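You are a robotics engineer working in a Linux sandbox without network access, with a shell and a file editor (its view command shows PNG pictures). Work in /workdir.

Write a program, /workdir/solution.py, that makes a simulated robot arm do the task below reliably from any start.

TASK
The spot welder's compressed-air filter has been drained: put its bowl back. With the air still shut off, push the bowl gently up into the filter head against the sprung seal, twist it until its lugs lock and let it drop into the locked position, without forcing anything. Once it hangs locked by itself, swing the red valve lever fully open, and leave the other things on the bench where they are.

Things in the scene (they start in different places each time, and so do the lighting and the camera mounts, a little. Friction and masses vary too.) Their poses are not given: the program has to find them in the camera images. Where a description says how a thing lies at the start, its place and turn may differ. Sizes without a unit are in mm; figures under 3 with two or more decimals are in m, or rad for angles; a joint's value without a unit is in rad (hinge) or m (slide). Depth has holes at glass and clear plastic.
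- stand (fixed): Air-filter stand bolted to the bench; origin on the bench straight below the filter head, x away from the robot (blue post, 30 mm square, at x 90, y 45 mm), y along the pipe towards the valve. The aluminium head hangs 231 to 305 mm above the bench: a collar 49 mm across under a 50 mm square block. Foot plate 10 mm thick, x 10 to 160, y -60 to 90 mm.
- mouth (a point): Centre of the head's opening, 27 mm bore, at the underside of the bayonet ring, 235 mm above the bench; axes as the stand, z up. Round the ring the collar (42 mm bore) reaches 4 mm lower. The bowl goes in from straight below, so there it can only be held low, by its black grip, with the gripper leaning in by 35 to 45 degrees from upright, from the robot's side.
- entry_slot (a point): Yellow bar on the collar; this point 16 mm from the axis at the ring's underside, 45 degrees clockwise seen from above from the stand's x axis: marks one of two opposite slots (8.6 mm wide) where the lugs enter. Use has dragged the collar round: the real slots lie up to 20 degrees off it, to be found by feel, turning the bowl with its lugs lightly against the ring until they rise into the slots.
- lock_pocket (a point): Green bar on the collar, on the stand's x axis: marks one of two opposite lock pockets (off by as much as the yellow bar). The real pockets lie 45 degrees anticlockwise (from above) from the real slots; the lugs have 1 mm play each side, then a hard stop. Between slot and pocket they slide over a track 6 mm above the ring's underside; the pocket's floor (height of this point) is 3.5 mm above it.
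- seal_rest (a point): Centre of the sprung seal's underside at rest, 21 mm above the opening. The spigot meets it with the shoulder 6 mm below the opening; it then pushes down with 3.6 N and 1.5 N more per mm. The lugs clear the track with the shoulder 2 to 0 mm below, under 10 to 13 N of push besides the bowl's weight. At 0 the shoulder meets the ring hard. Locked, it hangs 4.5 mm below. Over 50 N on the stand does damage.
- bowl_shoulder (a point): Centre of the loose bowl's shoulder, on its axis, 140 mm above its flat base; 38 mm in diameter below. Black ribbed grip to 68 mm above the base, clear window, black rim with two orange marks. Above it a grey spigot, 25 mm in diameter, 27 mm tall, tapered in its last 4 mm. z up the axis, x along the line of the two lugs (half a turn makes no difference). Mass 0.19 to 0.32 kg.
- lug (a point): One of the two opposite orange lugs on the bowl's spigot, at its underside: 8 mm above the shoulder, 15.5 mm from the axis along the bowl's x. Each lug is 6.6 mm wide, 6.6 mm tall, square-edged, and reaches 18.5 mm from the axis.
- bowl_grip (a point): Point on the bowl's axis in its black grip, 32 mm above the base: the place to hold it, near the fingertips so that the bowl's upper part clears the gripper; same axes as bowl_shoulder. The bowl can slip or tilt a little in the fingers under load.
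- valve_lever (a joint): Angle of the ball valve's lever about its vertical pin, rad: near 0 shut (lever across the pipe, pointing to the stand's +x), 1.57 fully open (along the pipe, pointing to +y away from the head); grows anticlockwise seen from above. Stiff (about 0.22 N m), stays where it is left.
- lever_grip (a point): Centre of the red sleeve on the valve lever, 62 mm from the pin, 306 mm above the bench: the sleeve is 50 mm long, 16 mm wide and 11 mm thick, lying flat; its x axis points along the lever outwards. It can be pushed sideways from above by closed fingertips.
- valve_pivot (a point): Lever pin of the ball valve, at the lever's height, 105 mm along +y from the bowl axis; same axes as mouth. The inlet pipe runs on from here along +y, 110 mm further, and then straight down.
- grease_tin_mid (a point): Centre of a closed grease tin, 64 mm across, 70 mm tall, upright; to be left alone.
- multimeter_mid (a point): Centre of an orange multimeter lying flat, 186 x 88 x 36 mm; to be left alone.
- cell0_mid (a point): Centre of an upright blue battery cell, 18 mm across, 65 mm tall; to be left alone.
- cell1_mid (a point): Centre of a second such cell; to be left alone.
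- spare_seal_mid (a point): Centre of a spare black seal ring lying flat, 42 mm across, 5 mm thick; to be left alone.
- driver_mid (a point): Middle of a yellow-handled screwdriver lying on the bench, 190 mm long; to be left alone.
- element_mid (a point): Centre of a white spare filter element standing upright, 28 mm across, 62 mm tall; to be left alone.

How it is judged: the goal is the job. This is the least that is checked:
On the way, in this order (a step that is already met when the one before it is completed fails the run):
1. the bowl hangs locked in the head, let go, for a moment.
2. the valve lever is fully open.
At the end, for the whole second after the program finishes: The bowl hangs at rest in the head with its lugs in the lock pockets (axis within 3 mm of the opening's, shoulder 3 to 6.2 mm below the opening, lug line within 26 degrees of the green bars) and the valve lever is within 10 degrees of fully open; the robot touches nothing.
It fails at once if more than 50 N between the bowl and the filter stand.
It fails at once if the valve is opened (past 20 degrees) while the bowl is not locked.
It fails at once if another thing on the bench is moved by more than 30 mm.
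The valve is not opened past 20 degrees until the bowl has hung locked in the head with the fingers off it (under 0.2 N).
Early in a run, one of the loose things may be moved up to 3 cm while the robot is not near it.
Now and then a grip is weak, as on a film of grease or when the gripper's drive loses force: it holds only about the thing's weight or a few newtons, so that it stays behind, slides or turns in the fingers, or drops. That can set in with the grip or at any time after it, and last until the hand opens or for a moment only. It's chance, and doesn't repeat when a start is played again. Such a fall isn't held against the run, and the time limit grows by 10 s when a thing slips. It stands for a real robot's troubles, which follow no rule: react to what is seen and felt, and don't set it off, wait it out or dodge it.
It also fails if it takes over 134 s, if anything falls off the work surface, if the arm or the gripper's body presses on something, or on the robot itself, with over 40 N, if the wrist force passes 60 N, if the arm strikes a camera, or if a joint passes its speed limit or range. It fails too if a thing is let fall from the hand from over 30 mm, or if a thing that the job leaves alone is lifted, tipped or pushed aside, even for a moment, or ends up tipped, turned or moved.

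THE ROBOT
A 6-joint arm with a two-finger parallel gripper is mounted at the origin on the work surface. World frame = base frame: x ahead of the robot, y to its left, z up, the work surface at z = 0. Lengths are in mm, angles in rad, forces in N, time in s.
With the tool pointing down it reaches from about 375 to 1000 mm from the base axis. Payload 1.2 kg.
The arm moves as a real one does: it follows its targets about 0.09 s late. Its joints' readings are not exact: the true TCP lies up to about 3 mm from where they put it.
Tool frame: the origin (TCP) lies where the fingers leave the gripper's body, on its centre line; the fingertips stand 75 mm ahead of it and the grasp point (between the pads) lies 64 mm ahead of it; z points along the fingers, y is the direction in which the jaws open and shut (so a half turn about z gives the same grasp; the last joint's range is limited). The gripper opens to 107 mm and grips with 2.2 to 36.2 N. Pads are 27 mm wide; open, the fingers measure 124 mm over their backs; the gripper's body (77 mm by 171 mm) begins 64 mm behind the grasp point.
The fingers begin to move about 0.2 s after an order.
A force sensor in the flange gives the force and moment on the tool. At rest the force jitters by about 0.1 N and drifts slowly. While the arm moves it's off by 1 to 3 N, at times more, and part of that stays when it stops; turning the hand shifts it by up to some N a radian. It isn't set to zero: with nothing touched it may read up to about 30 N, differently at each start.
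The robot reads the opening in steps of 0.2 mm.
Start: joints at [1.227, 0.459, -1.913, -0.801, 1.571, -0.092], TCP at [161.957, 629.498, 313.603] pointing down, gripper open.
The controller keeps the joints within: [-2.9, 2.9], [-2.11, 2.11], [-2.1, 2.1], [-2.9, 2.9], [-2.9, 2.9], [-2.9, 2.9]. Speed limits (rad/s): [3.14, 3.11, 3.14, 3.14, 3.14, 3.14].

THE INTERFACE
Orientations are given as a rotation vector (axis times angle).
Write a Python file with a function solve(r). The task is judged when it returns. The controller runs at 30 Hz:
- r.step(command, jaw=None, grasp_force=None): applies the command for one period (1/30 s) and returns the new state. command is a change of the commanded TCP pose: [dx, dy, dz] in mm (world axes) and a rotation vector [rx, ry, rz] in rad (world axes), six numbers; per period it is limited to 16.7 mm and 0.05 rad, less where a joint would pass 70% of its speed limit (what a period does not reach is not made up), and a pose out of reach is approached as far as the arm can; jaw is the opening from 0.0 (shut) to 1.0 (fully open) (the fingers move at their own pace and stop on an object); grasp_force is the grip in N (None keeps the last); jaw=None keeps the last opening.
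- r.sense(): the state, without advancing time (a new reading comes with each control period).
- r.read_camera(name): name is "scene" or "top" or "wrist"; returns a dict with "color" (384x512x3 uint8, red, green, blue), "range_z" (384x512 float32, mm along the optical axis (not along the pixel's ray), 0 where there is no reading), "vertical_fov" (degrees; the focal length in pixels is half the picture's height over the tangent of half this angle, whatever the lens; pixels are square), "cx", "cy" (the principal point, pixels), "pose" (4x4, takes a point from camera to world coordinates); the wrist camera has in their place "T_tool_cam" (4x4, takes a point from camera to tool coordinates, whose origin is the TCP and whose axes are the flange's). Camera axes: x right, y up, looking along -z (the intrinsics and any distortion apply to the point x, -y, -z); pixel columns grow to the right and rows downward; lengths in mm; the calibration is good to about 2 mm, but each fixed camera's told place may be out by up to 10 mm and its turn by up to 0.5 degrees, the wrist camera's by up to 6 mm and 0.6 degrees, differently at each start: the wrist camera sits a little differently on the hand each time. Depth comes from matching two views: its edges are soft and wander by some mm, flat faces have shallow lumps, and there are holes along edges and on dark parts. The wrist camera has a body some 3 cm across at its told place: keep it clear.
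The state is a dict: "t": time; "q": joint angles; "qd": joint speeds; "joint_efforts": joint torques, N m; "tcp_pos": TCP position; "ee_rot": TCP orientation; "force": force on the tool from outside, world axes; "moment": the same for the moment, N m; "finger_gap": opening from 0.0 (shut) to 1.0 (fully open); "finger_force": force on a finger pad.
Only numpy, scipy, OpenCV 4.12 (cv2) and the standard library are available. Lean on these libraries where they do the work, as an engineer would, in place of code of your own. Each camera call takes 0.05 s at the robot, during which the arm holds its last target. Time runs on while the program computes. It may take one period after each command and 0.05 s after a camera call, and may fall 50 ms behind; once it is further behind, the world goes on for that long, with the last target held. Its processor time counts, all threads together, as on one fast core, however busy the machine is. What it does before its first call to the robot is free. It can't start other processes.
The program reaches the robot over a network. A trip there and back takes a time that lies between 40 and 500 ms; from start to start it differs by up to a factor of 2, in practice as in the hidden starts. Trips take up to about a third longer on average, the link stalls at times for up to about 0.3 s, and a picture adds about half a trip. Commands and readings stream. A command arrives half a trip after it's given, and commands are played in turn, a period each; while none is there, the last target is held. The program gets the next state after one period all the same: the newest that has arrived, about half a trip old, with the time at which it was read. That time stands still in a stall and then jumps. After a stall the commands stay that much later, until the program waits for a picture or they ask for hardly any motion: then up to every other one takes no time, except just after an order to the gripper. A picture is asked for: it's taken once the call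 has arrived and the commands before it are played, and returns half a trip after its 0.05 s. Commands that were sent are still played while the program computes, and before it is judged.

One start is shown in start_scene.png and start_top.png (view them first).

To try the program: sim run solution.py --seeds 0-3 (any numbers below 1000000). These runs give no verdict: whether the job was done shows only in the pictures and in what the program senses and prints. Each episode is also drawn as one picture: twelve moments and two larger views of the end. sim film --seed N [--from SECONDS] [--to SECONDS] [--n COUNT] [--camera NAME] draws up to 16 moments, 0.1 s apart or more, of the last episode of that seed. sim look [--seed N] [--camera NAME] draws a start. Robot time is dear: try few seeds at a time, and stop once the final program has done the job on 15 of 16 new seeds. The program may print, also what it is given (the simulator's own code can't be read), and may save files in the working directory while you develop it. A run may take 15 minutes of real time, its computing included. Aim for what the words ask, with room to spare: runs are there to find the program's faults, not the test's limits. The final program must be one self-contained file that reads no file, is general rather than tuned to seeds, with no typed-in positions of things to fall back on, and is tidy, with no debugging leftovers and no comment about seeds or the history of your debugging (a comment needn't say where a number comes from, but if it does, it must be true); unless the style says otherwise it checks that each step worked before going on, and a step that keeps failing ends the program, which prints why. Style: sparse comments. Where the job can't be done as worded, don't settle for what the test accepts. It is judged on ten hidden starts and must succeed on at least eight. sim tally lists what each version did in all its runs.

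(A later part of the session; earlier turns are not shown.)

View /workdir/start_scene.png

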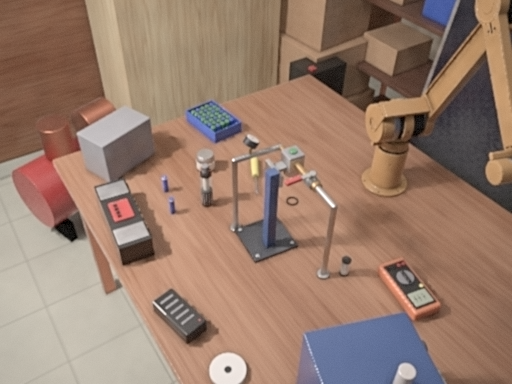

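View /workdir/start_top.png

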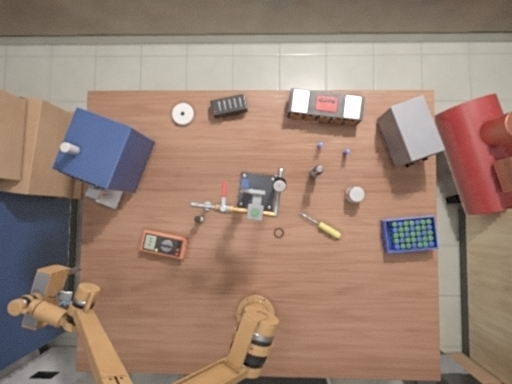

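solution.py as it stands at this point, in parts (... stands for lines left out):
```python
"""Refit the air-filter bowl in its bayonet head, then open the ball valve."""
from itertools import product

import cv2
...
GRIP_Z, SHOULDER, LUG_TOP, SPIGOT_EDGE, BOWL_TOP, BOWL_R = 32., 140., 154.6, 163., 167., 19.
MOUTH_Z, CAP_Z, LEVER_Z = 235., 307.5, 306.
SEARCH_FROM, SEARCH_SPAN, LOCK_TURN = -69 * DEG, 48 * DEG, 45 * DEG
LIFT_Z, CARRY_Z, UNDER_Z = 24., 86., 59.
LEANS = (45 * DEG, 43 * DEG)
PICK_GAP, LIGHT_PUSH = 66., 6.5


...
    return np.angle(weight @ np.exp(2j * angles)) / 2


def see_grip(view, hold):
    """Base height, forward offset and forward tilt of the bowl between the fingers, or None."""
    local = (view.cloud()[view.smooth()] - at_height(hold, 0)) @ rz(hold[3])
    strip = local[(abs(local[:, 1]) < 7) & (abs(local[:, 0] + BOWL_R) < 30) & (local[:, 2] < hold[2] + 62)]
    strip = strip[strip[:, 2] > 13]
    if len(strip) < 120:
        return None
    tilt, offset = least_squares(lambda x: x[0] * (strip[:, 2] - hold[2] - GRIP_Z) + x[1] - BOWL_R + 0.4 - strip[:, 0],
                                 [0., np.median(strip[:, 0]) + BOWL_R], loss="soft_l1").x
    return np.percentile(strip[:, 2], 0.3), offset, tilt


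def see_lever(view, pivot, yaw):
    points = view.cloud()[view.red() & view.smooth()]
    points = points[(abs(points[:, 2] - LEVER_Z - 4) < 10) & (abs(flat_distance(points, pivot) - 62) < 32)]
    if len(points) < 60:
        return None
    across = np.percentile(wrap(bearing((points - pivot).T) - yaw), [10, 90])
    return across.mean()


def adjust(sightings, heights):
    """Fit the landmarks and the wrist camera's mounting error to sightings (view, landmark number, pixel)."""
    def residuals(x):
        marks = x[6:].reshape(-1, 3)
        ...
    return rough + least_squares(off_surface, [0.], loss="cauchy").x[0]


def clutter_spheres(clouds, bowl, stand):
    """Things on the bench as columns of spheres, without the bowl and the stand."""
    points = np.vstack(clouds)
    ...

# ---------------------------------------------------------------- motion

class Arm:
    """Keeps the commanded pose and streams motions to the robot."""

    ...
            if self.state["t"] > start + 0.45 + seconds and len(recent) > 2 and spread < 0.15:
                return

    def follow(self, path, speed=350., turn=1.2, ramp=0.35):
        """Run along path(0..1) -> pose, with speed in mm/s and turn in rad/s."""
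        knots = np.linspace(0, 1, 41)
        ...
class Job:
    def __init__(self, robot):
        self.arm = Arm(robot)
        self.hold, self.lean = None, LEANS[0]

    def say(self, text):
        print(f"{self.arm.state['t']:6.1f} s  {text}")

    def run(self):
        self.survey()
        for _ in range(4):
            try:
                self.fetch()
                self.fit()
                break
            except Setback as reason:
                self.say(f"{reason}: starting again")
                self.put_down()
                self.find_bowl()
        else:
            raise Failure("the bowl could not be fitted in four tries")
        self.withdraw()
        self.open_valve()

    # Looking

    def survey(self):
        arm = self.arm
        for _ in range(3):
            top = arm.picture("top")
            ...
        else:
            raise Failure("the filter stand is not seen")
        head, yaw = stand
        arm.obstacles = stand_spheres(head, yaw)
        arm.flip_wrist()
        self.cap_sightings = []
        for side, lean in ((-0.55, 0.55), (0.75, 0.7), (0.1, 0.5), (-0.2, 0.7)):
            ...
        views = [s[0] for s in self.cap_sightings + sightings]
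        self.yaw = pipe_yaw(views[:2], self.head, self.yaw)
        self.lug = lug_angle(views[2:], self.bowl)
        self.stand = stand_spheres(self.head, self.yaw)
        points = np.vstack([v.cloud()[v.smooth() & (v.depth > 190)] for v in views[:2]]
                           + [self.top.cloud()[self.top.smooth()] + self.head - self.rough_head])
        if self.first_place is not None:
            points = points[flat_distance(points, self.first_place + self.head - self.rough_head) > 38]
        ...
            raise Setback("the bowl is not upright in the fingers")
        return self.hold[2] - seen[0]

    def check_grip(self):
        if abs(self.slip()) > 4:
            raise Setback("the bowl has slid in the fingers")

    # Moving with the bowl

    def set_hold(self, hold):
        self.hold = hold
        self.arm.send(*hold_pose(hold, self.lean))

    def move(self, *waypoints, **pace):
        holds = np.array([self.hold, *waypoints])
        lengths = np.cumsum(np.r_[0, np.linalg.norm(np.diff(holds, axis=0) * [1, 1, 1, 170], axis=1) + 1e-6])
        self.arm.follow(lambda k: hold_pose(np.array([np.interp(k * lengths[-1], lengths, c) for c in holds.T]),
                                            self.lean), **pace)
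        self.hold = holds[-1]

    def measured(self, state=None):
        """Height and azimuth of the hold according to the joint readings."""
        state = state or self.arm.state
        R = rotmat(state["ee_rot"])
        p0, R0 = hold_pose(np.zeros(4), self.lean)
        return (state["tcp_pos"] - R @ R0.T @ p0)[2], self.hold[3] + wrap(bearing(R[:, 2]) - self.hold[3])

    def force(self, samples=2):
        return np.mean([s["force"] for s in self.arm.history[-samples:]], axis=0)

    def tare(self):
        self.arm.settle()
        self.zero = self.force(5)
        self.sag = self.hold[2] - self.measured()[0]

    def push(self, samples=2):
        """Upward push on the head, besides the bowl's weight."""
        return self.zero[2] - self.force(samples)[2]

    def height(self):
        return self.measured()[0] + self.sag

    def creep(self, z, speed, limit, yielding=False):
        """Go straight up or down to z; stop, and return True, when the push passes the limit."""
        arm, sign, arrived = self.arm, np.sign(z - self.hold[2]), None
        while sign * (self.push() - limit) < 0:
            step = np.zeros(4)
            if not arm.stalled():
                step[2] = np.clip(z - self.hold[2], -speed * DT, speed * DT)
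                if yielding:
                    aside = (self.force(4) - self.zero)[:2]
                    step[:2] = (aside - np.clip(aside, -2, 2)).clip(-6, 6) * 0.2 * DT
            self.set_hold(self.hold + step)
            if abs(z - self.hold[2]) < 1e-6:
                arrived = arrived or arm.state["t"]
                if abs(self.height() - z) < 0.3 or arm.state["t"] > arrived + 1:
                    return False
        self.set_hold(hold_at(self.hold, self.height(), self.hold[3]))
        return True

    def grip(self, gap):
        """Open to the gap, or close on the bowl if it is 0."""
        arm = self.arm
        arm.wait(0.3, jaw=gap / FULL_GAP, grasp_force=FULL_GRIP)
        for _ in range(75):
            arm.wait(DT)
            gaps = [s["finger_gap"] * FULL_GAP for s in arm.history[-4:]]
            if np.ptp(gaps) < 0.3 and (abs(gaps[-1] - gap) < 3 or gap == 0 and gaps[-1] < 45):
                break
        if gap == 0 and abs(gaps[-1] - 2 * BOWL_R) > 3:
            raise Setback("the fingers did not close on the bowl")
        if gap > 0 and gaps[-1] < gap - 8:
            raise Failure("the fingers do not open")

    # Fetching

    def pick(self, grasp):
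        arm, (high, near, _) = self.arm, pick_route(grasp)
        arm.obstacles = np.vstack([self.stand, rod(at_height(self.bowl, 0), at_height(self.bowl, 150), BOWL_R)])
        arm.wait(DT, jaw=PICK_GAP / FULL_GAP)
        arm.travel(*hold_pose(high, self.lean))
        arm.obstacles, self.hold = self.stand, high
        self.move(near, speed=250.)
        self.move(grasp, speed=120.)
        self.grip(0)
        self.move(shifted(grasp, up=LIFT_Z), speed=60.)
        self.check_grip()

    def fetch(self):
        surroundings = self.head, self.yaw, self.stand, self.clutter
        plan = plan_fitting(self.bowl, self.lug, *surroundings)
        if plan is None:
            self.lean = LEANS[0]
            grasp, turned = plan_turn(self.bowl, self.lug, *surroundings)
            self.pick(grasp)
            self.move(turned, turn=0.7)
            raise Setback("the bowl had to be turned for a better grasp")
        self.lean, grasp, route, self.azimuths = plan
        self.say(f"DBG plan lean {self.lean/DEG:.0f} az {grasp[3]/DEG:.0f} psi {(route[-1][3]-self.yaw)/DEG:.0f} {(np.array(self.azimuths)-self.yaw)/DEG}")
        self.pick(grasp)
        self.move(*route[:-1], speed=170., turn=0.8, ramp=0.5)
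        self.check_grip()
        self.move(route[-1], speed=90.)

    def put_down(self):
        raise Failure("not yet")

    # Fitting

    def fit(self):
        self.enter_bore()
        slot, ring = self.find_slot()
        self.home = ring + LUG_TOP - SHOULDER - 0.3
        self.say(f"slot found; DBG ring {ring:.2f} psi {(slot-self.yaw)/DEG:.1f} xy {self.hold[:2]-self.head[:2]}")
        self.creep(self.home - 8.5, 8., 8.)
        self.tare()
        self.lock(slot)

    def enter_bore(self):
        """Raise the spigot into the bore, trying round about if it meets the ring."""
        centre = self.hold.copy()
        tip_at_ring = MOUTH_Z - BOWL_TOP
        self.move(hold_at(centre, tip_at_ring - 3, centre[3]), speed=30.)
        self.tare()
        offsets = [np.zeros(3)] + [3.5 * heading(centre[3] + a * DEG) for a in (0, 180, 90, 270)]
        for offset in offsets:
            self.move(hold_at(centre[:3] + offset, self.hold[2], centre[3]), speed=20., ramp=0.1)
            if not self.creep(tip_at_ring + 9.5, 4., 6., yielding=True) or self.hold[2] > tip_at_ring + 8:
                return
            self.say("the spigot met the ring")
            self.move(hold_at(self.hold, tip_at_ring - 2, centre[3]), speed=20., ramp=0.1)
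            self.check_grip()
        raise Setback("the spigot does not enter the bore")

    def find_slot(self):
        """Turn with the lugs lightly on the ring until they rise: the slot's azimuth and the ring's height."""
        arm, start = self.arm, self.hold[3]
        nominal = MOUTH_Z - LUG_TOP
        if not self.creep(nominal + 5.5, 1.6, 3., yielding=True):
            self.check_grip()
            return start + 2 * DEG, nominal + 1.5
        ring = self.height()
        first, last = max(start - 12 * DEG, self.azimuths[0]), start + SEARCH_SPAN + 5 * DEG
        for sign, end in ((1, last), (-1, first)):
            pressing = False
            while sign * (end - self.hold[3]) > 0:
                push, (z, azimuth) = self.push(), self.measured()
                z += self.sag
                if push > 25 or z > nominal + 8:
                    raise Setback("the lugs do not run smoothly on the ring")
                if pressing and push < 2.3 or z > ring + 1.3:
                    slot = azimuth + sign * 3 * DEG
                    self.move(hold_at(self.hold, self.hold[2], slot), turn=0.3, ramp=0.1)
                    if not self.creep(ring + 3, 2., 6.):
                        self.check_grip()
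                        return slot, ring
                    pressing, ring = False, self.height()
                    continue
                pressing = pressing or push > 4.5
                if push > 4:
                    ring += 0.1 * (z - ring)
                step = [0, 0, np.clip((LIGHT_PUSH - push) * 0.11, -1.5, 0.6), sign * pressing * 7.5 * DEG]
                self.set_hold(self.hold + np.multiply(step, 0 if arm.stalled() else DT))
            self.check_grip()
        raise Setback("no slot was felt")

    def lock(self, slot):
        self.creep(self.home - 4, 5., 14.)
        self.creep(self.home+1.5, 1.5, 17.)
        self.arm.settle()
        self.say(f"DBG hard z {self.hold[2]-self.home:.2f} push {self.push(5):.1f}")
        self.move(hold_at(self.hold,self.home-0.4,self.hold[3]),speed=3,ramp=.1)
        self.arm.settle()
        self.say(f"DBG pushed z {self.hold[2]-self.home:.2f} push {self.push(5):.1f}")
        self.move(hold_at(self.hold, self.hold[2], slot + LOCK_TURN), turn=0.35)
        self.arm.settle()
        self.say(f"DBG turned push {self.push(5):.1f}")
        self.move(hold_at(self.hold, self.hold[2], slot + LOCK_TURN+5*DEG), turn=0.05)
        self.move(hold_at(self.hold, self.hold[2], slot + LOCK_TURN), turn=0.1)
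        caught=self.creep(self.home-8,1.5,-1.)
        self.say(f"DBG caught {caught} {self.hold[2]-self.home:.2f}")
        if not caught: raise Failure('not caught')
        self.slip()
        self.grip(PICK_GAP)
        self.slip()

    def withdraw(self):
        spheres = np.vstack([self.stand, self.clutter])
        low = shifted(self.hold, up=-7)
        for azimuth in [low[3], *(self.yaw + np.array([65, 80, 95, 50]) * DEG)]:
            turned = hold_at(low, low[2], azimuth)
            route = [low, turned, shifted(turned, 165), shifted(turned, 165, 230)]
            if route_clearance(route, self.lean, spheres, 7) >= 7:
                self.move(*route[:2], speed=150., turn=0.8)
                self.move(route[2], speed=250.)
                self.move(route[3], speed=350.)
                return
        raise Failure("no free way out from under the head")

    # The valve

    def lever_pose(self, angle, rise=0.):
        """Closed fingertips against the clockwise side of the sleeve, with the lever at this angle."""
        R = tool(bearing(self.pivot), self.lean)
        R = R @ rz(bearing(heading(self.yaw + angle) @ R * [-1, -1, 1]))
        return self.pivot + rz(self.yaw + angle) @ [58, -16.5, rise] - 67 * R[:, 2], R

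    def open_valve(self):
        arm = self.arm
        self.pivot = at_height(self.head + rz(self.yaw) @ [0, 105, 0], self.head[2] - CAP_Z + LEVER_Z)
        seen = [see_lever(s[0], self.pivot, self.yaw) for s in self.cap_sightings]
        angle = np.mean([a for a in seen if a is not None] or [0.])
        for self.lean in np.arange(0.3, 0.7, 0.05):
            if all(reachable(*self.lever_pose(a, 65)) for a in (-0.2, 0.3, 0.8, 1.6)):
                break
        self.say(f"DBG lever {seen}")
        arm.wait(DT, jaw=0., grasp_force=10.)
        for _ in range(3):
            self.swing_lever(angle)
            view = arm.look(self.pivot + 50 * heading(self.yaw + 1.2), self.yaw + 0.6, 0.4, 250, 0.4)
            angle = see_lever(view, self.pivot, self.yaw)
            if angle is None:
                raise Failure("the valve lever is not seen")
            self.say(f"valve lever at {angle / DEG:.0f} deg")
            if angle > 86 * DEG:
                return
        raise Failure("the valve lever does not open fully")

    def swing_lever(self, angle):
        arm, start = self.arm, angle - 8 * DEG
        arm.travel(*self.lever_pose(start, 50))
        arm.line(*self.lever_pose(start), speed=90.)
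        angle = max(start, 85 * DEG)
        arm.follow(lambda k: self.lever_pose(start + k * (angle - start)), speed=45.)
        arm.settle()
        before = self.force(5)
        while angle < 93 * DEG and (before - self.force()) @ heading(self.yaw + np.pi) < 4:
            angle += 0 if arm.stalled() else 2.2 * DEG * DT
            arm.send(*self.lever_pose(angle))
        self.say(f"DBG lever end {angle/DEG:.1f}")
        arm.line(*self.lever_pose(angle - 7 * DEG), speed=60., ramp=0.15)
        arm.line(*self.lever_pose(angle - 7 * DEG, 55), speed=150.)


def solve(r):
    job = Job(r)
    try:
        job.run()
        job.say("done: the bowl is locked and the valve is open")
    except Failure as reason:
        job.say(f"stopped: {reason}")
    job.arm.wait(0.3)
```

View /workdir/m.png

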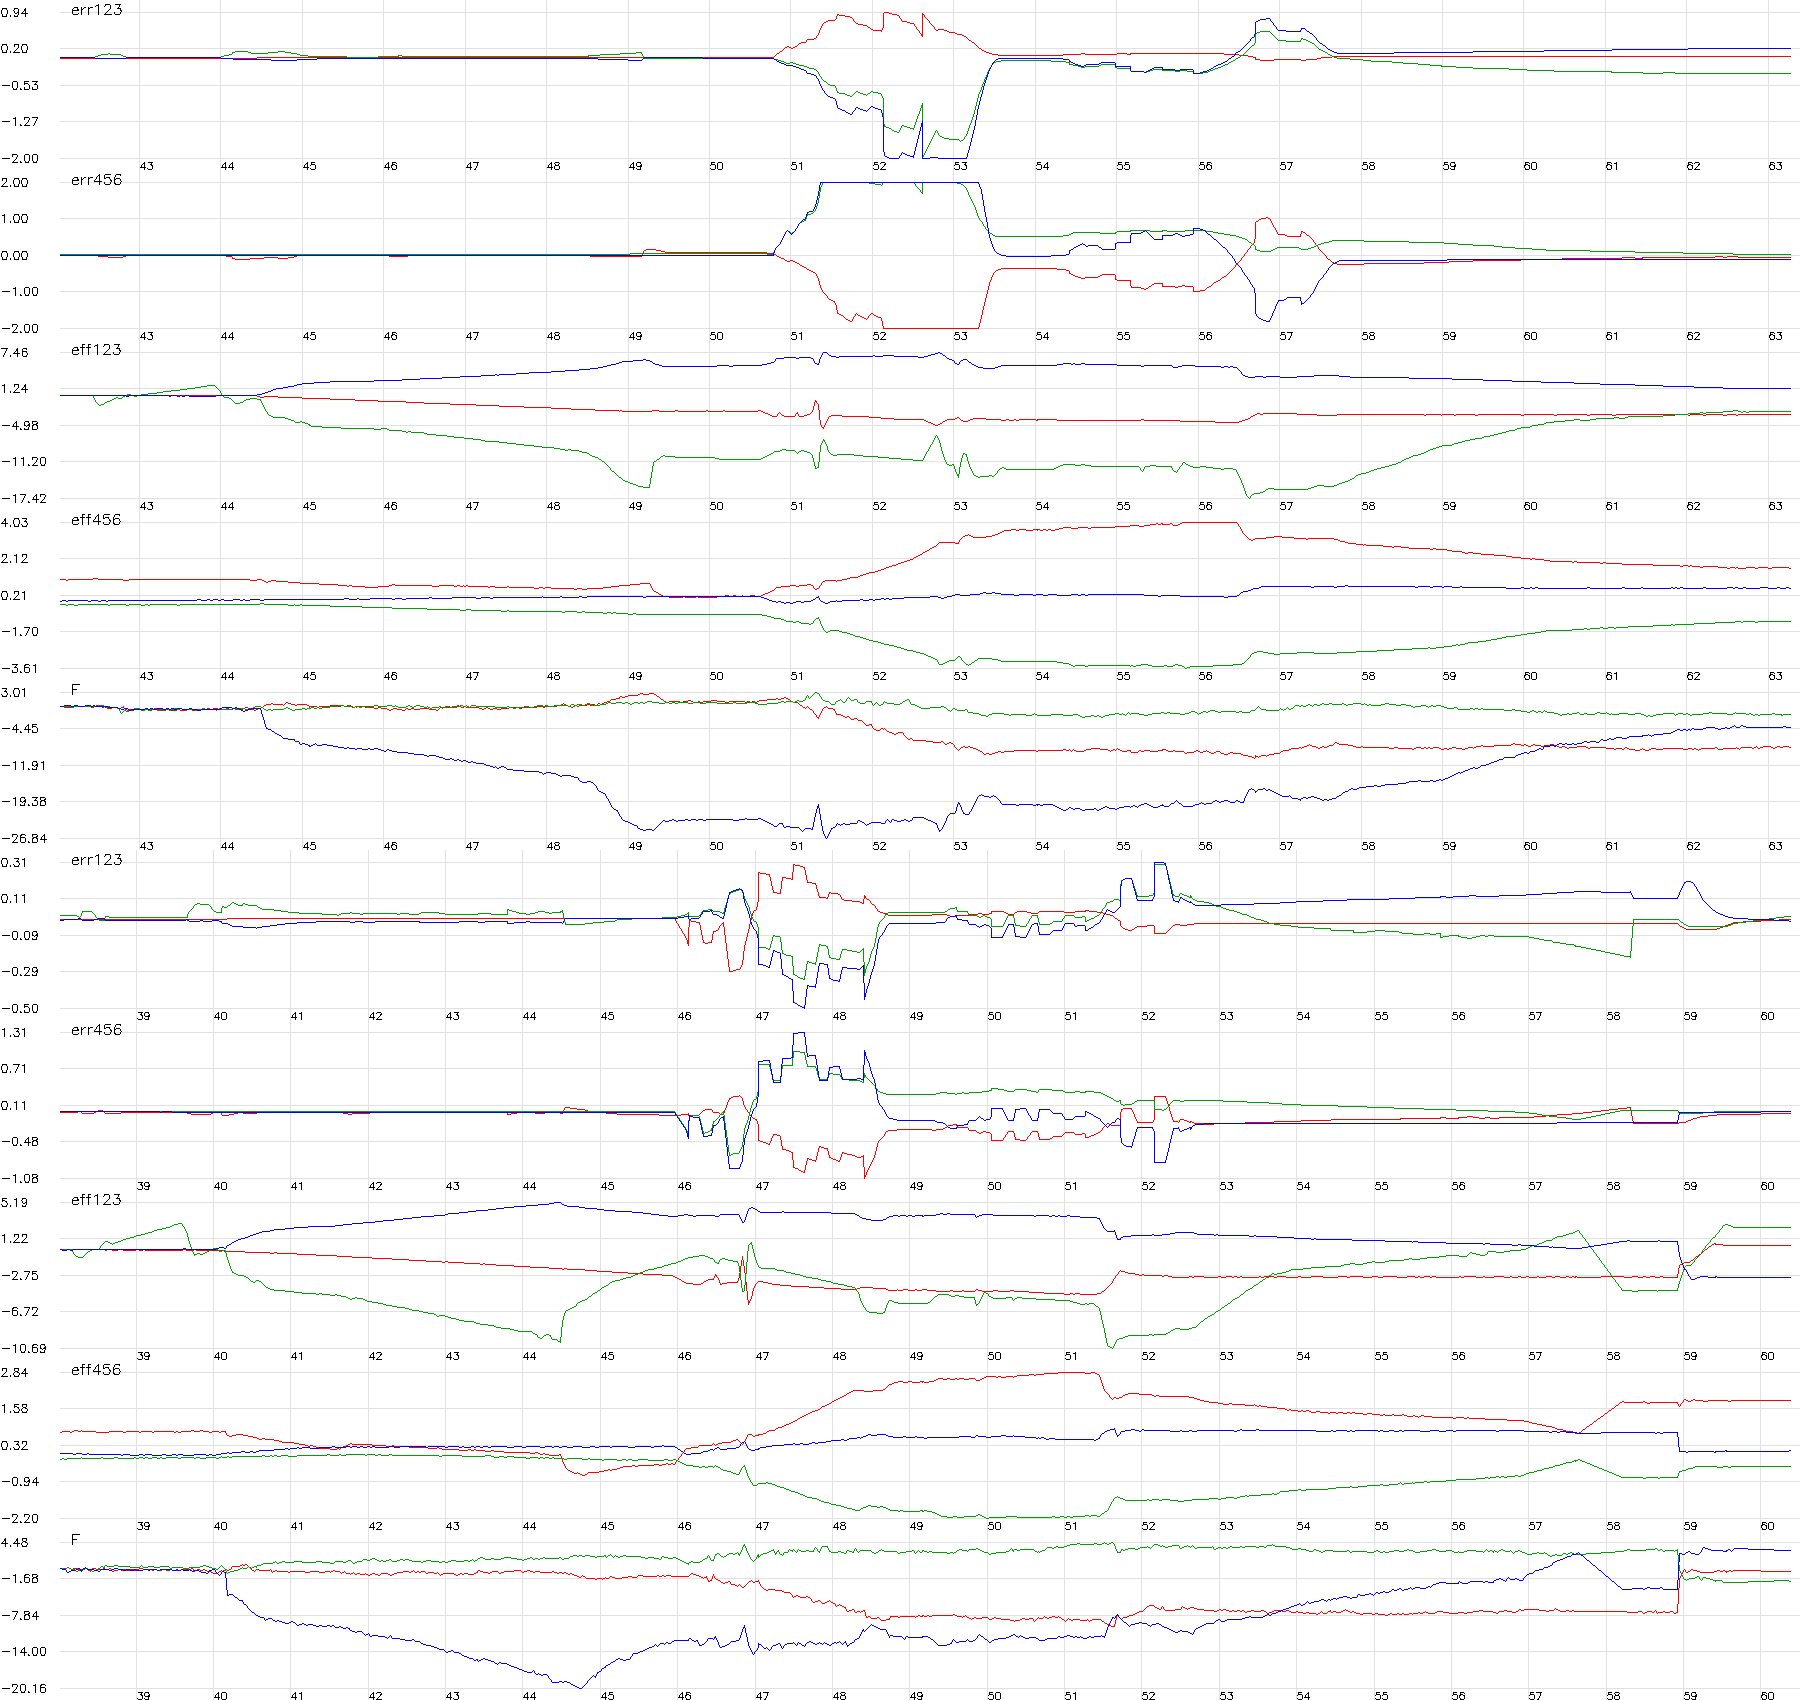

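```bash
cd /workdir; python3 - <<'E'
s=open('core.py').read()
a=s.index('    def follow(');b=s.index('    def line(')
s=s[:a]+'''    def follow(self, path, **pace):
        for k in timing(path, **pace):
            self.send(*path(k))

'''+s[b:]
s=s.replace('''class Arm:''','''def timing(path, speed=350., turn=1.2, ramp=0.35):
    """One parameter value per period for path(0..1) -> pose, with speed in mm/s and turn in rad/s."""
    knots = np.linspace(0, 1, 41)
    poses = [path(k) for k in knots]
    times = np.cumsum([0] + [max(np.linalg.norm(b[0] - a[0]) / speed, np.linalg.norm(rotvec(b[1] @ a[1].T)) / turn, 1e-5)
                             for a, b in zip(poses, poses[1:])])
    n = int((times[-1] + ramp) / DT) + 1
    pace = np.minimum(np.minimum(np.arange(1, n + 1), np.arange(n, 0, -1)), ramp / DT)
    return np.interp(np.cumsum(pace) / pace.sum() * times[-1], times, knots)


class Arm:''')
a=s.index('def see_grip');b=s.index('def adjust')
s=s[:a]+'''def see_grip(view, hold):
    """Base height, forward offset and forward tilt of the bowl between the fingers, or None."""
    local = (view.cloud()[view.smooth()] - at_height(hold, 0)) @ rz(hold[3])
    strip = local[(abs(local[:, 1]) < 7) & (abs(local[:, 0] + BOWL_R) < 30)
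                  & (local[:, 2] > NEAR_BENCH - 2) & (local[:, 2] < hold[2] + 62)]
    if len(strip) < 120:
        return None
    tilt, offset = least_squares(lambda x: x[0] * (strip[:, 2] - hold[2] - GRIP_Z) + x[1] - BOWL_R - strip[:, 0],
                                 [0., np.median(strip[:, 0]) + BOWL_R], loss="soft_l1").x
    return np.percentile(strip[:, 2], 0.3), offset, tilt


def see_lever(view, pivot, yaw):
    """The valve lever's angle, from the top face of its red sleeve."""
    points = view.cloud()[view.red() & view.smooth()]
    points = points[(abs(points[:, 2] - LEVER_Z - 4) < 10) & (abs(flat_distance(points, pivot) - 62) < 32)]
    if len(points) < 60:
        return None
    points = points[points[:, 2] > np.percentile(points[:, 2], 70) - 1.5]
    return np.percentile(wrap(bearing((points - pivot).T) - yaw), [10, 90]).mean()


'''+s[b:]
s=s.replace("LIFT_Z, CARRY_Z, UNDER_Z = 24., 86., 59.","NEAR_BENCH, LIFT_Z, CARRY_Z, UNDER_Z = 15., 24., 86., 59.")
s=s.replace("PICK_GAP, LIGHT_PUSH = 66., 6.5","""PICK_GAP, LIGHT_PUSH, BOWL_WEIGHT = 66., 6.5, 2.5
# Heights of the bowl above where its spigot first touches the seal.
IN_POCKET, ON_TRACK, OVER_TRACK = 1.5, 4., 5.3""")
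open('core.py','w').write(s)

s=open('job.py').read()
s=s.replace('''        self.hold, self.lean = None, LEANS[0]
''','''        self.hold, self.lean = None, LEANS[0]
        self.trim, self.recent = np.zeros(3), deque(maxlen=24)
        self.zero, self.sag, self.sight_bias = np.zeros(3), np.zeros(3), 0.
''')
a=s.index('    def run(');b=s.index('    # Looking')
s=s[:a]+'''    def run(self):
        self.survey()
        held = False
        for _ in range(5):
            try:
                if not held:
                    self.fetch()
                self.carry()
                self.fit()
                break
            except Setback as reason:
                self.say(f"{reason}: taking a new grip")
                held = self.recover()
        else:
            raise Failure("the bowl could not be fitted in five tries")
        self.say("the bowl hangs locked")
        self.withdraw()
        self.open_valve()

'''+s[b:]
a=s.index('    def slip(');b=s.index('    def grip(')
s=s[:a]+'''    def check_grip(self):
        seen = see_grip(self.arm.picture(), self.hold)
        self.say(f"DBG grip {None if seen is None else np.array([seen[0]-self.hold[2],seen[1],seen[2]/DEG])} ff {self.arm.state['finger_force']:.1f}")
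        if seen is None or abs(seen[1]) > 5 or abs(seen[2]) > 3 * DEG:
            raise Setback("the bowl is not upright in the fingers")
        if abs(seen[0] - self.hold[2] - 1) > 4:
            raise Setback("the bowl has slid in the fingers")
        self.sight_bias = seen[0] - self.height()

    def seen_height(self):
        seen = see_grip(self.arm.picture(), self.hold)
        return -np.inf if seen is None else seen[0] - self.sight_bias

    # Moving with the bowl

    def set_hold(self, hold):
        """Command a hold. In the head, trim away the arm's give under load, which its own servo leaves."""
        self.hold = hold
        self.recent.append(hold[:3])
        if not self.in_head():
            self.trim -= self.trim.clip(-0.3, 0.3)
        elif not self.arm.stalled():
            at, slack = self.measured()[:3], np.array([0.3, 0.3, 0.08])
            error = at.clip(np.min(self.recent, axis=0) - slack, np.max(self.recent, axis=0) + slack) - at
            self.trim = (self.trim + error.clip(-2, 2) * 1.1 * DT).clip(-5, 5)
        self.arm.send(*hold_pose(hold + np.r_[self.trim, 0], self.lean))

    def in_head(self):
        return flat_distance(self.hold, self.head) < 12 and self.hold[2] > MOUTH_Z - LUG_TOP + 5.5

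    def move(self, *waypoints, **pace):
        holds = np.array([self.hold, *waypoints])
        lengths = np.cumsum(np.r_[0, np.linalg.norm(np.diff(holds, axis=0) * [1, 1, 1, 170], axis=1) + 1e-6])

        def hold(k):
            return np.array([np.interp(k * lengths[-1], lengths, column) for column in holds.T])

        for k in timing(lambda k: hold_pose(hold(k), self.lean), **pace):
            self.set_hold(hold(k))

    def move_to(self, z=None, azimuth=None, **pace):
        self.move(hold_at(self.hold, self.hold[2] if z is None else z, self.hold[3] if azimuth is None else azimuth),
                  **pace)

    def rest(self, seconds):
        for _ in range(round(seconds / DT)):
            self.set_hold(self.hold)

    def measured(self):
        """The hold according to the joint readings, taken at the bowl's shoulder."""
        R = rotmat(self.arm.state["ee_rot"])
        p0, R0 = hold_pose(np.zeros(4), self.lean)
        shoulder = self.arm.state["tcp_pos"] + R @ R0.T @ (SHOULDER * UP - p0)
        return np.r_[shoulder - SHOULDER * UP + self.sag, self.hold[3] + wrap(bearing(R[:, 2]) - self.hold[3])]

    def height(self):
        return self.measured()[2]

    def reading(self, key, samples=2):
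        return np.mean([s[key] for s in self.arm.history[-samples:]], axis=0)

    def tare(self):
        self.arm.settle()
        self.zero = self.reading("force", 5)

    def push(self, samples=2):
        """Upward push on the head, besides the bowl's weight."""
        return self.zero[2] - self.reading("force", samples)[2]

    def creep(self, z, speed, limit, yielding=False):
        """Go straight up or down to z; stop, and return True, when the push passes the limit."""
        arm, sign, arrived = self.arm, np.sign(z - self.hold[2]), None
        while sign * (self.push() - limit) < 0:
            step = np.zeros(4)
            if not arm.stalled():
                step[2] = np.clip(z - self.hold[2], -speed * DT, speed * DT)
                if yielding:
                    aside = (self.reading("force", 4) - self.zero)[:2]
                    step[:2] = (aside - aside.clip(-2, 2)).clip(-6, 6) * 0.2 * DT
            self.set_hold(self.hold + step)
            if abs(z - self.hold[2]) < 1e-6:
                arrived = arrived or arm.state["t"]
                if abs(self.height() - z) < 0.3 or arm.state["t"] > arrived + 2:
                    return False
        self.set_hold(hold_at(self.hold, self.height(), self.hold[3]))
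        return True

'''+s[b:]
s=s.replace('''        if gap == 0 and abs(gaps[-1] - 2 * BOWL_R) > 3:
            raise Setback("the fingers did not close on the bowl")
        if gap > 0 and gaps[-1] < gap - 8:
            raise Failure("the fingers do not open")
''','''        if gap > 0 and gaps[-1] < gap - 5:
            raise Failure("the fingers do not open")
        return abs(gaps[-1] - 2 * BOWL_R) < 3
''')
a=s.index('    # Fetching');b=s.index('    def withdraw')
s=s[:a]+'''    # Fetching

    def spheres(self):
        return np.vstack([self.stand, self.clutter])

    def fetch(self):
        surroundings = self.head, self.yaw, self.stand, self.clutter
        plan = plan_fitting(self.bowl, self.lug, *surroundings)
        if plan is None:
            self.lean = LEANS[0]
            grasp, turned = plan_turn(self.bowl, self.lug, *surroundings)
            self.pick(grasp)
            self.check_grip()
            self.move(turned, turn=0.7)
            raise Setback("the bowl had to be turned on the bench")
        self.lean, grasp, self.route, self.azimuths = plan
        self.say(f"DBG plan lean {self.lean/DEG:.0f} az {grasp[3]/DEG:.0f} psi {(self.route[-1][3]-self.yaw)/DEG:.0f} {(np.array(self.azimuths)-self.yaw)/DEG}")
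        self.pick(grasp)

    def pick(self, grasp):
        arm, (high, near, _) = self.arm, pick_route(grasp)
        arm.obstacles = np.vstack([self.fixtures, rod(at_height(self.bowl, 0), at_height(self.bowl, 150), BOWL_R)])
        arm.wait(DT, jaw=PICK_GAP / FULL_GAP)
        arm.travel(*hold_pose(high, self.lean))
        arm.obstacles, self.hold = self.fixtures, high
        self.move(near, speed=250.)
        self.move(grasp, speed=120.)
        if not self.grip(0):
            raise Setback("the fingers did not close on the bowl")
        self.move_to(LIFT_Z, speed=60.)

    def carry(self):
        self.check_grip()
        self.move(*self.route[:-1], speed=170., turn=0.8, ramp=0.5)
        self.check_grip()
        self.move(self.route[-1], speed=90.)

    def recover(self):
        """Stand the bowl on the bench and let go. True if it is then in the hand again, ready to be carried in."""
        if flat_distance(self.hold, self.head) < 12 and self.hold[2] > UNDER_Z:
            self.tare()
            if self.creep(MOUTH_Z - LUG_TOP - 3, 8., -12.):
                raise Failure("the bowl is stuck in the head")
            self.move_to(UNDER_Z, speed=50.)
        standing = self.put_down()
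        self.grip(PICK_GAP)
        if standing and flat_distance(self.hold, self.head) < 110:
            # So close to the head the bowl cannot be seen from above; it has kept its turn in the fingers.
            seen = see_grip(self.arm.picture(), self.hold)
            if seen is not None and abs(seen[2]) < 3 * DEG:
                self.move(hold_at(shifted(self.hold, 0.5 - seen[1]), 0, self.hold[3]), speed=80.)
                self.grip(0)
                self.move_to(LIFT_Z, speed=60.)
                low, under = hold_at(self.hold, UNDER_Z, self.hold[3]), self.route[-1]
                self.route = [low, hold_at(low, UNDER_Z, under[3]), under]
                if route_clearance(self.route, self.lean, self.spheres(), 6, True) < 6:
                    self.route = [low, hold_at(under, UNDER_Z, low[3]), under]
                return True
        self.bowl = at_height(self.hold, BOWL_TOP) if standing else None
        self.withdraw()
        self.find_bowl()
        return False

    def put_down(self):
        """Lower the bowl on to the nearest free spot; False if it is no longer between the fingers."""
        view = self.arm.picture()
        seen = see_grip(view, self.hold)
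        self.say(f"DBG put_down {self.hold} {seen}")
        if seen is None:
            return False
        if seen[0] < NEAR_BENCH:
            if flat_distance(self.hold, self.head) > 40:
                return True
            # It has slid down on to the edge of the foot plate: grip it afresh where it is.
            self.grip(2 * BOWL_R + 10)
            self.grip(0)
            self.move_to(self.hold[2] + 14, speed=50.)
            view = self.arm.picture()
            seen = see_grip(view, self.hold)
            if seen is None:
                return False
        spot = self.free_spot(view)
        self.move(spot, speed=110., turn=0.8)
        seen = see_grip(self.arm.picture(), self.hold)
        if seen is None:
            return False
        landing = max(self.hold[2] - seen[0], 0) if seen[0] > NEAR_BENCH else max(self.hold[2] - NEAR_BENCH, 0)
        self.move_to(min(landing + 5, self.hold[2]), speed=70.)
        self.tare()
        self.creep_down_to_bench(landing - 2.5)
        return True

    def creep_down_to_bench(self, z):
        while self.hold[2] > z and self.push() > -4:
            self.set_hold(shifted(self.hold, up=-3 * DT * (not self.arm.stalled())))

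    def free_spot(self, view):
        points = view.cloud()
        things = points[(points[..., 2] < 12) & ((points[..., 2] > 7) | (view.val < 55)) & view.smooth()]
        things = np.vstack([things[::3], self.clutter[:, :3]])
        spheres, here = self.spheres(), self.hold
        for radius, turn, side in product((0, 45, 70, 100), (0, 25, 50, 75), (0, 35, -35, 70, 105, -70, 180)):
            spot = shifted(here, radius, direction=self.yaw + side * DEG) + [0, 0, 0, turn * DEG]
            local = (spot[:3] - self.head) @ rz(self.yaw)
            if to_box(local[None, :2], (75, 75), (85, 15))[0] < BOWL_R + 6 or (flat_distance(things, spot) < 27).sum() > 3:
                continue
            if route_clearance([here, spot, hold_at(spot, 0, spot[3])], self.lean, spheres, 6) >= 6:
                return spot
        raise Failure("there is no free spot to put the bowl down")

    # Fitting

    def fit(self):
        self.enter_bore()
        slot = self.find_slot()
        self.check_grip()
        self.tare()
        if not self.creep(MOUTH_Z - SHOULDER + 0.5, 2.8, 2.2) or self.hold[2] < MOUTH_Z - SHOULDER - 11:
            raise Setback("the spigot does not meet the seal")
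        self.say(f"the lugs are in the slots DBG seal {self.hold[2]:.2f} psi {(slot-self.route[-1][3])/DEG:.1f} xy {self.hold[:2]-self.head[:2]}")
        self.lock(self.hold[2], slot + LOCK_TURN)

    def enter_bore(self):
        """Raise the spigot into the bore, trying round about if it meets the ring."""
        centre = self.hold.copy()
        tip_at_ring = MOUTH_Z - BOWL_TOP
        self.move_to(tip_at_ring - 3, speed=30.)
        self.tare()
        self.sag += (self.hold - self.measured())[:3]
        for offset in [np.zeros(3)] + [3.5 * heading(centre[3] + a * DEG) for a in (0, 180, 90, 270)]:
            self.move(hold_at(centre[:3] + offset, self.hold[2], centre[3]), speed=20., ramp=0.1)
            if not self.creep(tip_at_ring + 10.5, 4., 6., yielding=True) or self.hold[2] > tip_at_ring + 8.5:
                return
            self.say("the spigot met the ring")
            self.move_to(tip_at_ring - 2, speed=20., ramp=0.1)
            self.check_grip()
        raise Setback("the spigot does not enter the bore")

    def find_slot(self):
        """Turn with the lugs lightly on the ring until they rise; returns the azimuth of the slots."""
        start, nominal = self.hold[3], MOUTH_Z - LUG_TOP
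        if not self.creep(nominal + 5.4, 1.6, 3., yielding=True):
            return start + 2 * DEG
        ring = self.height()
        for sign, end in ((1, start + SEARCH_SPAN + 5 * DEG), (-1, max(start - 12 * DEG, self.azimuths[0]))):
            pressing, deadline = False, self.arm.state["t"] + 18
            while sign * (end - self.hold[3]) > 0:
                push, (z, azimuth) = self.push(), self.measured()[2:]
                if push > 25 or z > nominal + 7 or self.arm.state["t"] > deadline:
                    raise Setback("the lugs do not run lightly on the ring")
                if pressing and push < 2.3 or z > ring + 1.3:
                    slot = azimuth + sign * 3.5 * DEG
                    self.move_to(azimuth=slot, turn=0.3, ramp=0.1)
                    if not self.creep(ring + 2.6, 2., 6.):
                        self.say(f"DBG ring {ring:.2f}")
                        return slot
                    self.say(f"DBG false slot {(slot-start)/DEG:.1f} {ring:.2f} {self.height():.2f}")
                    pressing, ring = False, self.height()
                    continue
                pressing = pressing or push > 4.5
                if push > 4:
                    ring += 0.05 * (z - ring)
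                step = [0, 0, np.clip((LIGHT_PUSH - push) * 0.11, -1.5, 0.6), sign * pressing * 7.5 * DEG]
                self.set_hold(self.hold + np.multiply(step, 0 if self.arm.stalled() else DT))
            self.check_grip()
        raise Setback("no slot was felt")

    def lock(self, seal, goal):
        """Push against the seal, twist, let the lugs down and let go; go on from there if they are on the track."""
        for _ in range(5):
            self.creep(seal + OVER_TRACK, 3., 19.)
            self.rest(0.5)
            self.say(f"DBG pushed {self.height()-seal:.2f} push {self.push(5):.1f} trim {self.trim}")
            reached = self.twist(min(goal, self.azimuths[1])) if self.push(5) > 7 else self.hold[3]
            self.say(f"DBG twisted {(goal-reached)/DEG:.1f} {self.height()-seal:.2f} push {self.push(5):.1f} trim {self.trim}")
            caught = self.creep(seal - 4, 1.7, -1.5)
            felt = self.hold[2] - seal
            if not caught and self.seen_height() < seal - 1.5:
                raise Setback("the lugs did not catch")
            self.grip(PICK_GAP)
            self.rest(0.4)
            level = self.seen_height() - seal
            self.say(f"DBG caught {caught} felt {felt:.2f} seen {level:.2f} trim {self.trim}")
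            if level < -3:
                raise Setback("the bowl did not stay in the head")
            if (level + felt if caught and abs(level - felt) < 2 else 2 * level) < IN_POCKET + ON_TRACK:
                return
            self.say("the lugs rest on the track: twisting on with a new grip")
            remaining = max(goal - reached, 6 * DEG)
            azimuth = max(min(self.hold[3], self.azimuths[1] - remaining), self.azimuths[0])
            self.move_to(seal + ON_TRACK, azimuth, speed=150., turn=0.8)
            self.rest(0.4)
            self.tare()
            self.zero[2] -= BOWL_WEIGHT
            self.grip(0)
            goal = azimuth + remaining
        raise Failure("the lugs do not drop into their pockets")

    def twist(self, goal):
        """Turn towards the goal, slowly at both ends; returns the azimuth up to which the bowl came along."""
        start, moment, arrived = self.hold[3], self.reading("moment", 4)[2], None
        while self.push() > 5.5 and self.reading("moment")[2] > moment - 0.75:
            left = goal - self.hold[3]
            rate = np.clip(2 * (min(self.hold[3] - start, left) - 2 * DEG), 6 * DEG, 18 * DEG)
            self.set_hold(self.hold + [0, 0, 0, 0 if self.arm.stalled() else min(left, rate * DT)])
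            if left < 1e-6:
                arrived = arrived or self.arm.state["t"]
                if self.measured()[3] > goal - 0.7 * DEG or self.arm.state["t"] > arrived + 1.2:
                    return goal
        self.say(f"DBG twist stopped push {self.push():.1f} M {self.reading('moment')[2]-moment:.2f}")
        reached = self.measured()[3]
        if self.push() > 5.5:
            self.move_to(azimuth=reached - 1.5 * DEG, turn=0.4, ramp=0.1)
        return reached

'''+s[b:]
a=s.index('    def withdraw');b=s.index('    # The valve')
s=s[:a]+'''    def withdraw(self):
        """Back the open hand away from the bowl and rise."""
        low = shifted(self.hold, up=-7 * self.in_head())
        routes = [[low, turned, shifted(turned, back, 0 if low[2] > UNDER_Z else 60), shifted(turned, back, rise)]
                  for back, rise in ((165, 230), (85, 230), (85, 175))
                  for turned in (hold_at(low, low[2], a) for a in [low[3], *(self.yaw + np.array([65, 80, 95]) * DEG)])]
        for route in routes:
            if route_clearance(route, self.lean, self.spheres(), 7) >= 7:
                self.move(*route[:2], speed=150., turn=0.8)
                self.move(route[2], speed=250.)
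                self.move(route[3], speed=350.)
                return
        raise Failure("no free way to back off from the bowl")

'''+s[b:]
s=s.replace("self.force(5)",'self.reading("force", 5)').replace("self.force()",'self.reading("force")')
s=s.replace('''        arm.obstacles = stand_spheres(head, yaw)
''','''        self.tall = tall_spheres(top, head, yaw)
        arm.obstacles = np.vstack([stand_spheres(head, yaw), self.tall])
''')
s=s.replace('''        self.stand = stand_spheres(self.head, self.yaw)
''','''        self.stand = stand_spheres(self.head, self.yaw)
        arm.obstacles = self.fixtures = np.vstack([self.stand, self.tall])
''')
open('job.py','w').write(s)
s=open('core.py').read()
s=s.replace("from itertools","from collections import deque\nfrom itertools")
s=s.replace('''def clutter_spheres(''','''def tall_spheres(top, head, yaw):
    """Tall things beyond the robot other than the stand."""
    points = top.cloud()[::3, ::3].reshape(-1, 3)
    points = points[(points[:, 2] > 200) & (points[:, 0] > 350) & (flat_distance(points, head) < 650)]
    points = points[to_box(((points - head) @ rz(yaw))[:, :2], (90, 150), (70, 65)) > 35]
    return np.c_[points, np.full(len(points), 8.)]


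def clutter_spheres(''')
open('core.py','w').write(s)
E
cat core.py job.py > solution.py; cat solution.py devwrap.py > dev.py; python3 - <<'E'
import sys;sys.path.insert(0,'/workdir')
from solution import *
import glob,pickle
for f in sorted(glob.glob('d/start*')):
    t=View(pickle.load(open(f,'rb'))['top']);h,y=rough_stand(t);T=tall_spheres(t,h,y);print(len(T),T.min(0).round(),T.max(0).round(),flat_distance(T,h).min())
E
sim run dev.py --seeds 1,3,5,6
```

```text
497 [514. 442. 200.   8.] [795. 715. 304.   8.] 387.43974706789555
386 [507. 439. 202.   8.] [781. 640. 302.   8.] 466.7229118266988
470 [513. 446. 203.   8.] [798. 702. 305.   8.] 421.2209318284421
462 [499. 458. 202.   8.] [773. 728. 304.   8.] 297.79643539693484
429 [502. 448. 201.   8.] [781. 702. 287.   8.] 422.8607335745958
486 [514. 440. 201.   8.] [788. 718. 294.   8.] 364.3808049887606
471 [500. 440. 200.   8.] [779. 718. 295.   8.] 350.39222285144115
seed 1: ran (75.48 s, 0.37 s of it while the program computed)
  peaks (forces smoothed over 0.04 s; joint_speed as a share of its limit): {'wrist_N': 25.88, 'joint_speed': 0.53}
  printed:
      15.3 s  head at [588.3 168.4], turned 10 deg; bowl at [ 556.  -474.9], lugs at -76 deg
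      15.3 s  DBG plan lean 45 az 3 psi 10 [-10. 100.]
      22.3 s  DBG grip [ 2.06  1.87 -0.02] ff 36.2
      27.8 s  DBG grip [1.93 1.77 0.05] ff 36.2
      40.0 s  DBG ring 81.60
      41.1 s  DBG grip [ 2.15  1.89 -0.04] ff 36.2
      44.4 s  the lugs are in the slots DBG seal 89.39 psi 4.2 xy [0. 0.]
      47.4 s  DBG pushed 5.18 push 14.4 trim [0.   0.   0.16]
      52.0 s  DBG twisted 0.0 5.09 push 22.8 trim [-0.03  0.    0.94]
      58.2 s  DBG caught True felt 0.28 seen 0.46 trim [-0.03  0.   -0.54]
      58.2 s  the bowl hangs locked
      60.7 s  DBG lever [np.float64(0.03208817013743481), np.float64(-0.03511160099013022)]
      70.1 s  DBG lever end 93.1
      73.4 s  valve lever at 92 deg
      73.4 s  done: the bowl is locked and the valve is open
    log 90514 t 73.6833
seed 3: ran (63.93 s, 0.39 s of it while the program computed)
  peaks (forces smoothed over 0.04 s; joint_speed as a share of its limit): {'wrist_N': 25.79, 'joint_speed': 0.51}
  printed:
      14.0 s  head at [578.3 -11. ], turned 2 deg; bowl at [ 548.6 -350. ], lugs at -89 deg
      14.0 s  DBG plan lean 45 az -5 psi 15 [-10.  95.]
      20.7 s  DBG grip [ 1.74  1.9  -0.09] ff 36.2
      24.1 s  DBG grip [ 1.98  1.76 -0.08] ff 36.2
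      28.1 s  the spigot met the ring
      29.3 s  DBG grip [ 2.05  2.02 -0.  ] ff 36.2
      30.9 s  the spigot met the ring
      32.0 s  DBG grip [ 2.54  2.8  -0.53] ff 36.2
      33.7 s  the spigot met the ring
      34.9 s  DBG grip [ 2.83  2.57 -0.14] ff 36.2
      44.6 s  DBG ring 80.61
      45.5 s  DBG grip [1.86 1.97 0.26] ff 36.2
      48.6 s  the lugs are in the slots DBG seal 88.64 psi 13.1 xy [-1.    3.35]
      51.5 s  DBG pushed 5.20 push 11.8 trim [0.   0.   0.05]
      55.9 s  DBG twisted 0.0 5.18 push 22.0 trim [-0.    0.    1.08]
      62.0 s  DBG caught True felt 0.46 seen 0.61 trim [-0.    0.   -0.25]
      62.0 s  the bowl hangs locked
      62.0 s  stopped: no free way to back off from the bowl
    log 18015 t 62.2417
seed 5: ran (84.61 s, 0.25 s of it while the program computed)
  peaks (forces smoothed over 0.04 s; joint_speed as a share of its limit): {'wrist_N': 22.16, 'joint_speed': 0.56}
  printed:
      13.5 s  head at [464.2 136.2], turned -5 deg; bowl at [ 394.3 -126.3], lugs at -63 deg
      13.5 s  DBG plan lean 45 az 51 psi 45 [ 45. 110.]
      20.6 s  DBG grip [ 0.09  0.47 -0.02] ff 36.2
      23.9 s  DBG grip [-45.59   0.45  -0.1 ] ff 36.2
      23.9 s  the bowl has slid in the fingers: taking a new grip
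      24.7 s  DBG put_down [485.39  77.95  59.     0.7 ] (np.float64(46.52657224277584), np.float64(0.5812004317488708), np.float64(0.0012096218251381155))
      35.4 s  DBG grip [ 0.6   0.44 -0.12] ff 36.2
      37.0 s  DBG grip [ 0.96  0.51 -0.18] ff 36.2
      49.3 s  DBG ring 81.05
      50.3 s  DBG grip [1.22 0.49 0.1 ] ff 36.2
      53.6 s  the lugs are in the slots DBG seal 89.16 psi 10.7 xy [0. 0.]
      56.5 s  DBG pushed 5.41 push 16.2 trim [0.   0.   0.29]
      61.0 s  DBG twisted 0.0 4.83 push 12.4 trim [-0.    0.5   1.93]
      67.3 s  DBG caught True felt 0.95 seen -0.07 trim [-0.23  0.52 -0.07]
      67.3 s  the bowl hangs locked
      70.5 s  DBG lever [np.float64(0.02148583860743938), np.float64(-0.046051518499807154)]
      79.6 s  DBG lever end 91.7
      82.6 s  valve lever at 92 deg
      82.6 s  done: the bowl is locked and the valve is open
    log 2545 t 82.9917
seed 6: ran (72.71 s, 0.3 s of it while the program computed)
  peaks (forces smoothed over 0.04 s; joint_speed as a share of its limit): {'wrist_N': 25.59, 'joint_speed': 0.52}
  printed:
      14.4 s  head at [541.1 128.3], turned -3 deg; bowl at [ 569.2 -202.7], lugs at -71 deg
      14.4 s  DBG plan lean 45 az 8 psi 10 [  0. 110.]
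      21.2 s  DBG grip [ 1.89  1.   -0.27] ff 36.2
      24.9 s  DBG grip [ 2.27  1.02 -0.28] ff 36.2
      37.6 s  DBG ring 81.08
      38.6 s  DBG grip [ 2.35  0.96 -0.41] ff 36.2
      41.9 s  the lugs are in the slots DBG seal 89.28 psi 12.5 xy [0. 0.]
      44.8 s  DBG pushed 5.21 push 14.1 trim [0.   0.   0.17]
      49.5 s  DBG twisted 0.0 5.00 push 22.6 trim [-0.   -0.    0.73]
      55.9 s  DBG caught True felt 0.22 seen 0.49 trim [-0.   -0.   -0.21]
      55.9 s  the bowl hangs locked
      58.4 s  DBG lever [np.float64(-0.014565714140503228), np.float64(-0.09303748765219638)]
      67.5 s  DBG lever end 91.7
      70.6 s  valve lever at 92 deg
      70.6 s  done: the bowl is locked and the valve is open
    log 27943 t 70.9833
seed 1 drawn, picture: /workdir/pics/film_26_1.png
seed 3 drawn, picture: /workdir/pics/film_26_3.png
seed 5 drawn, picture: /workdir/pics/film_26_5.png
seed 6 drawn, picture: /workdir/pics/film_26_6.png
4 run
```

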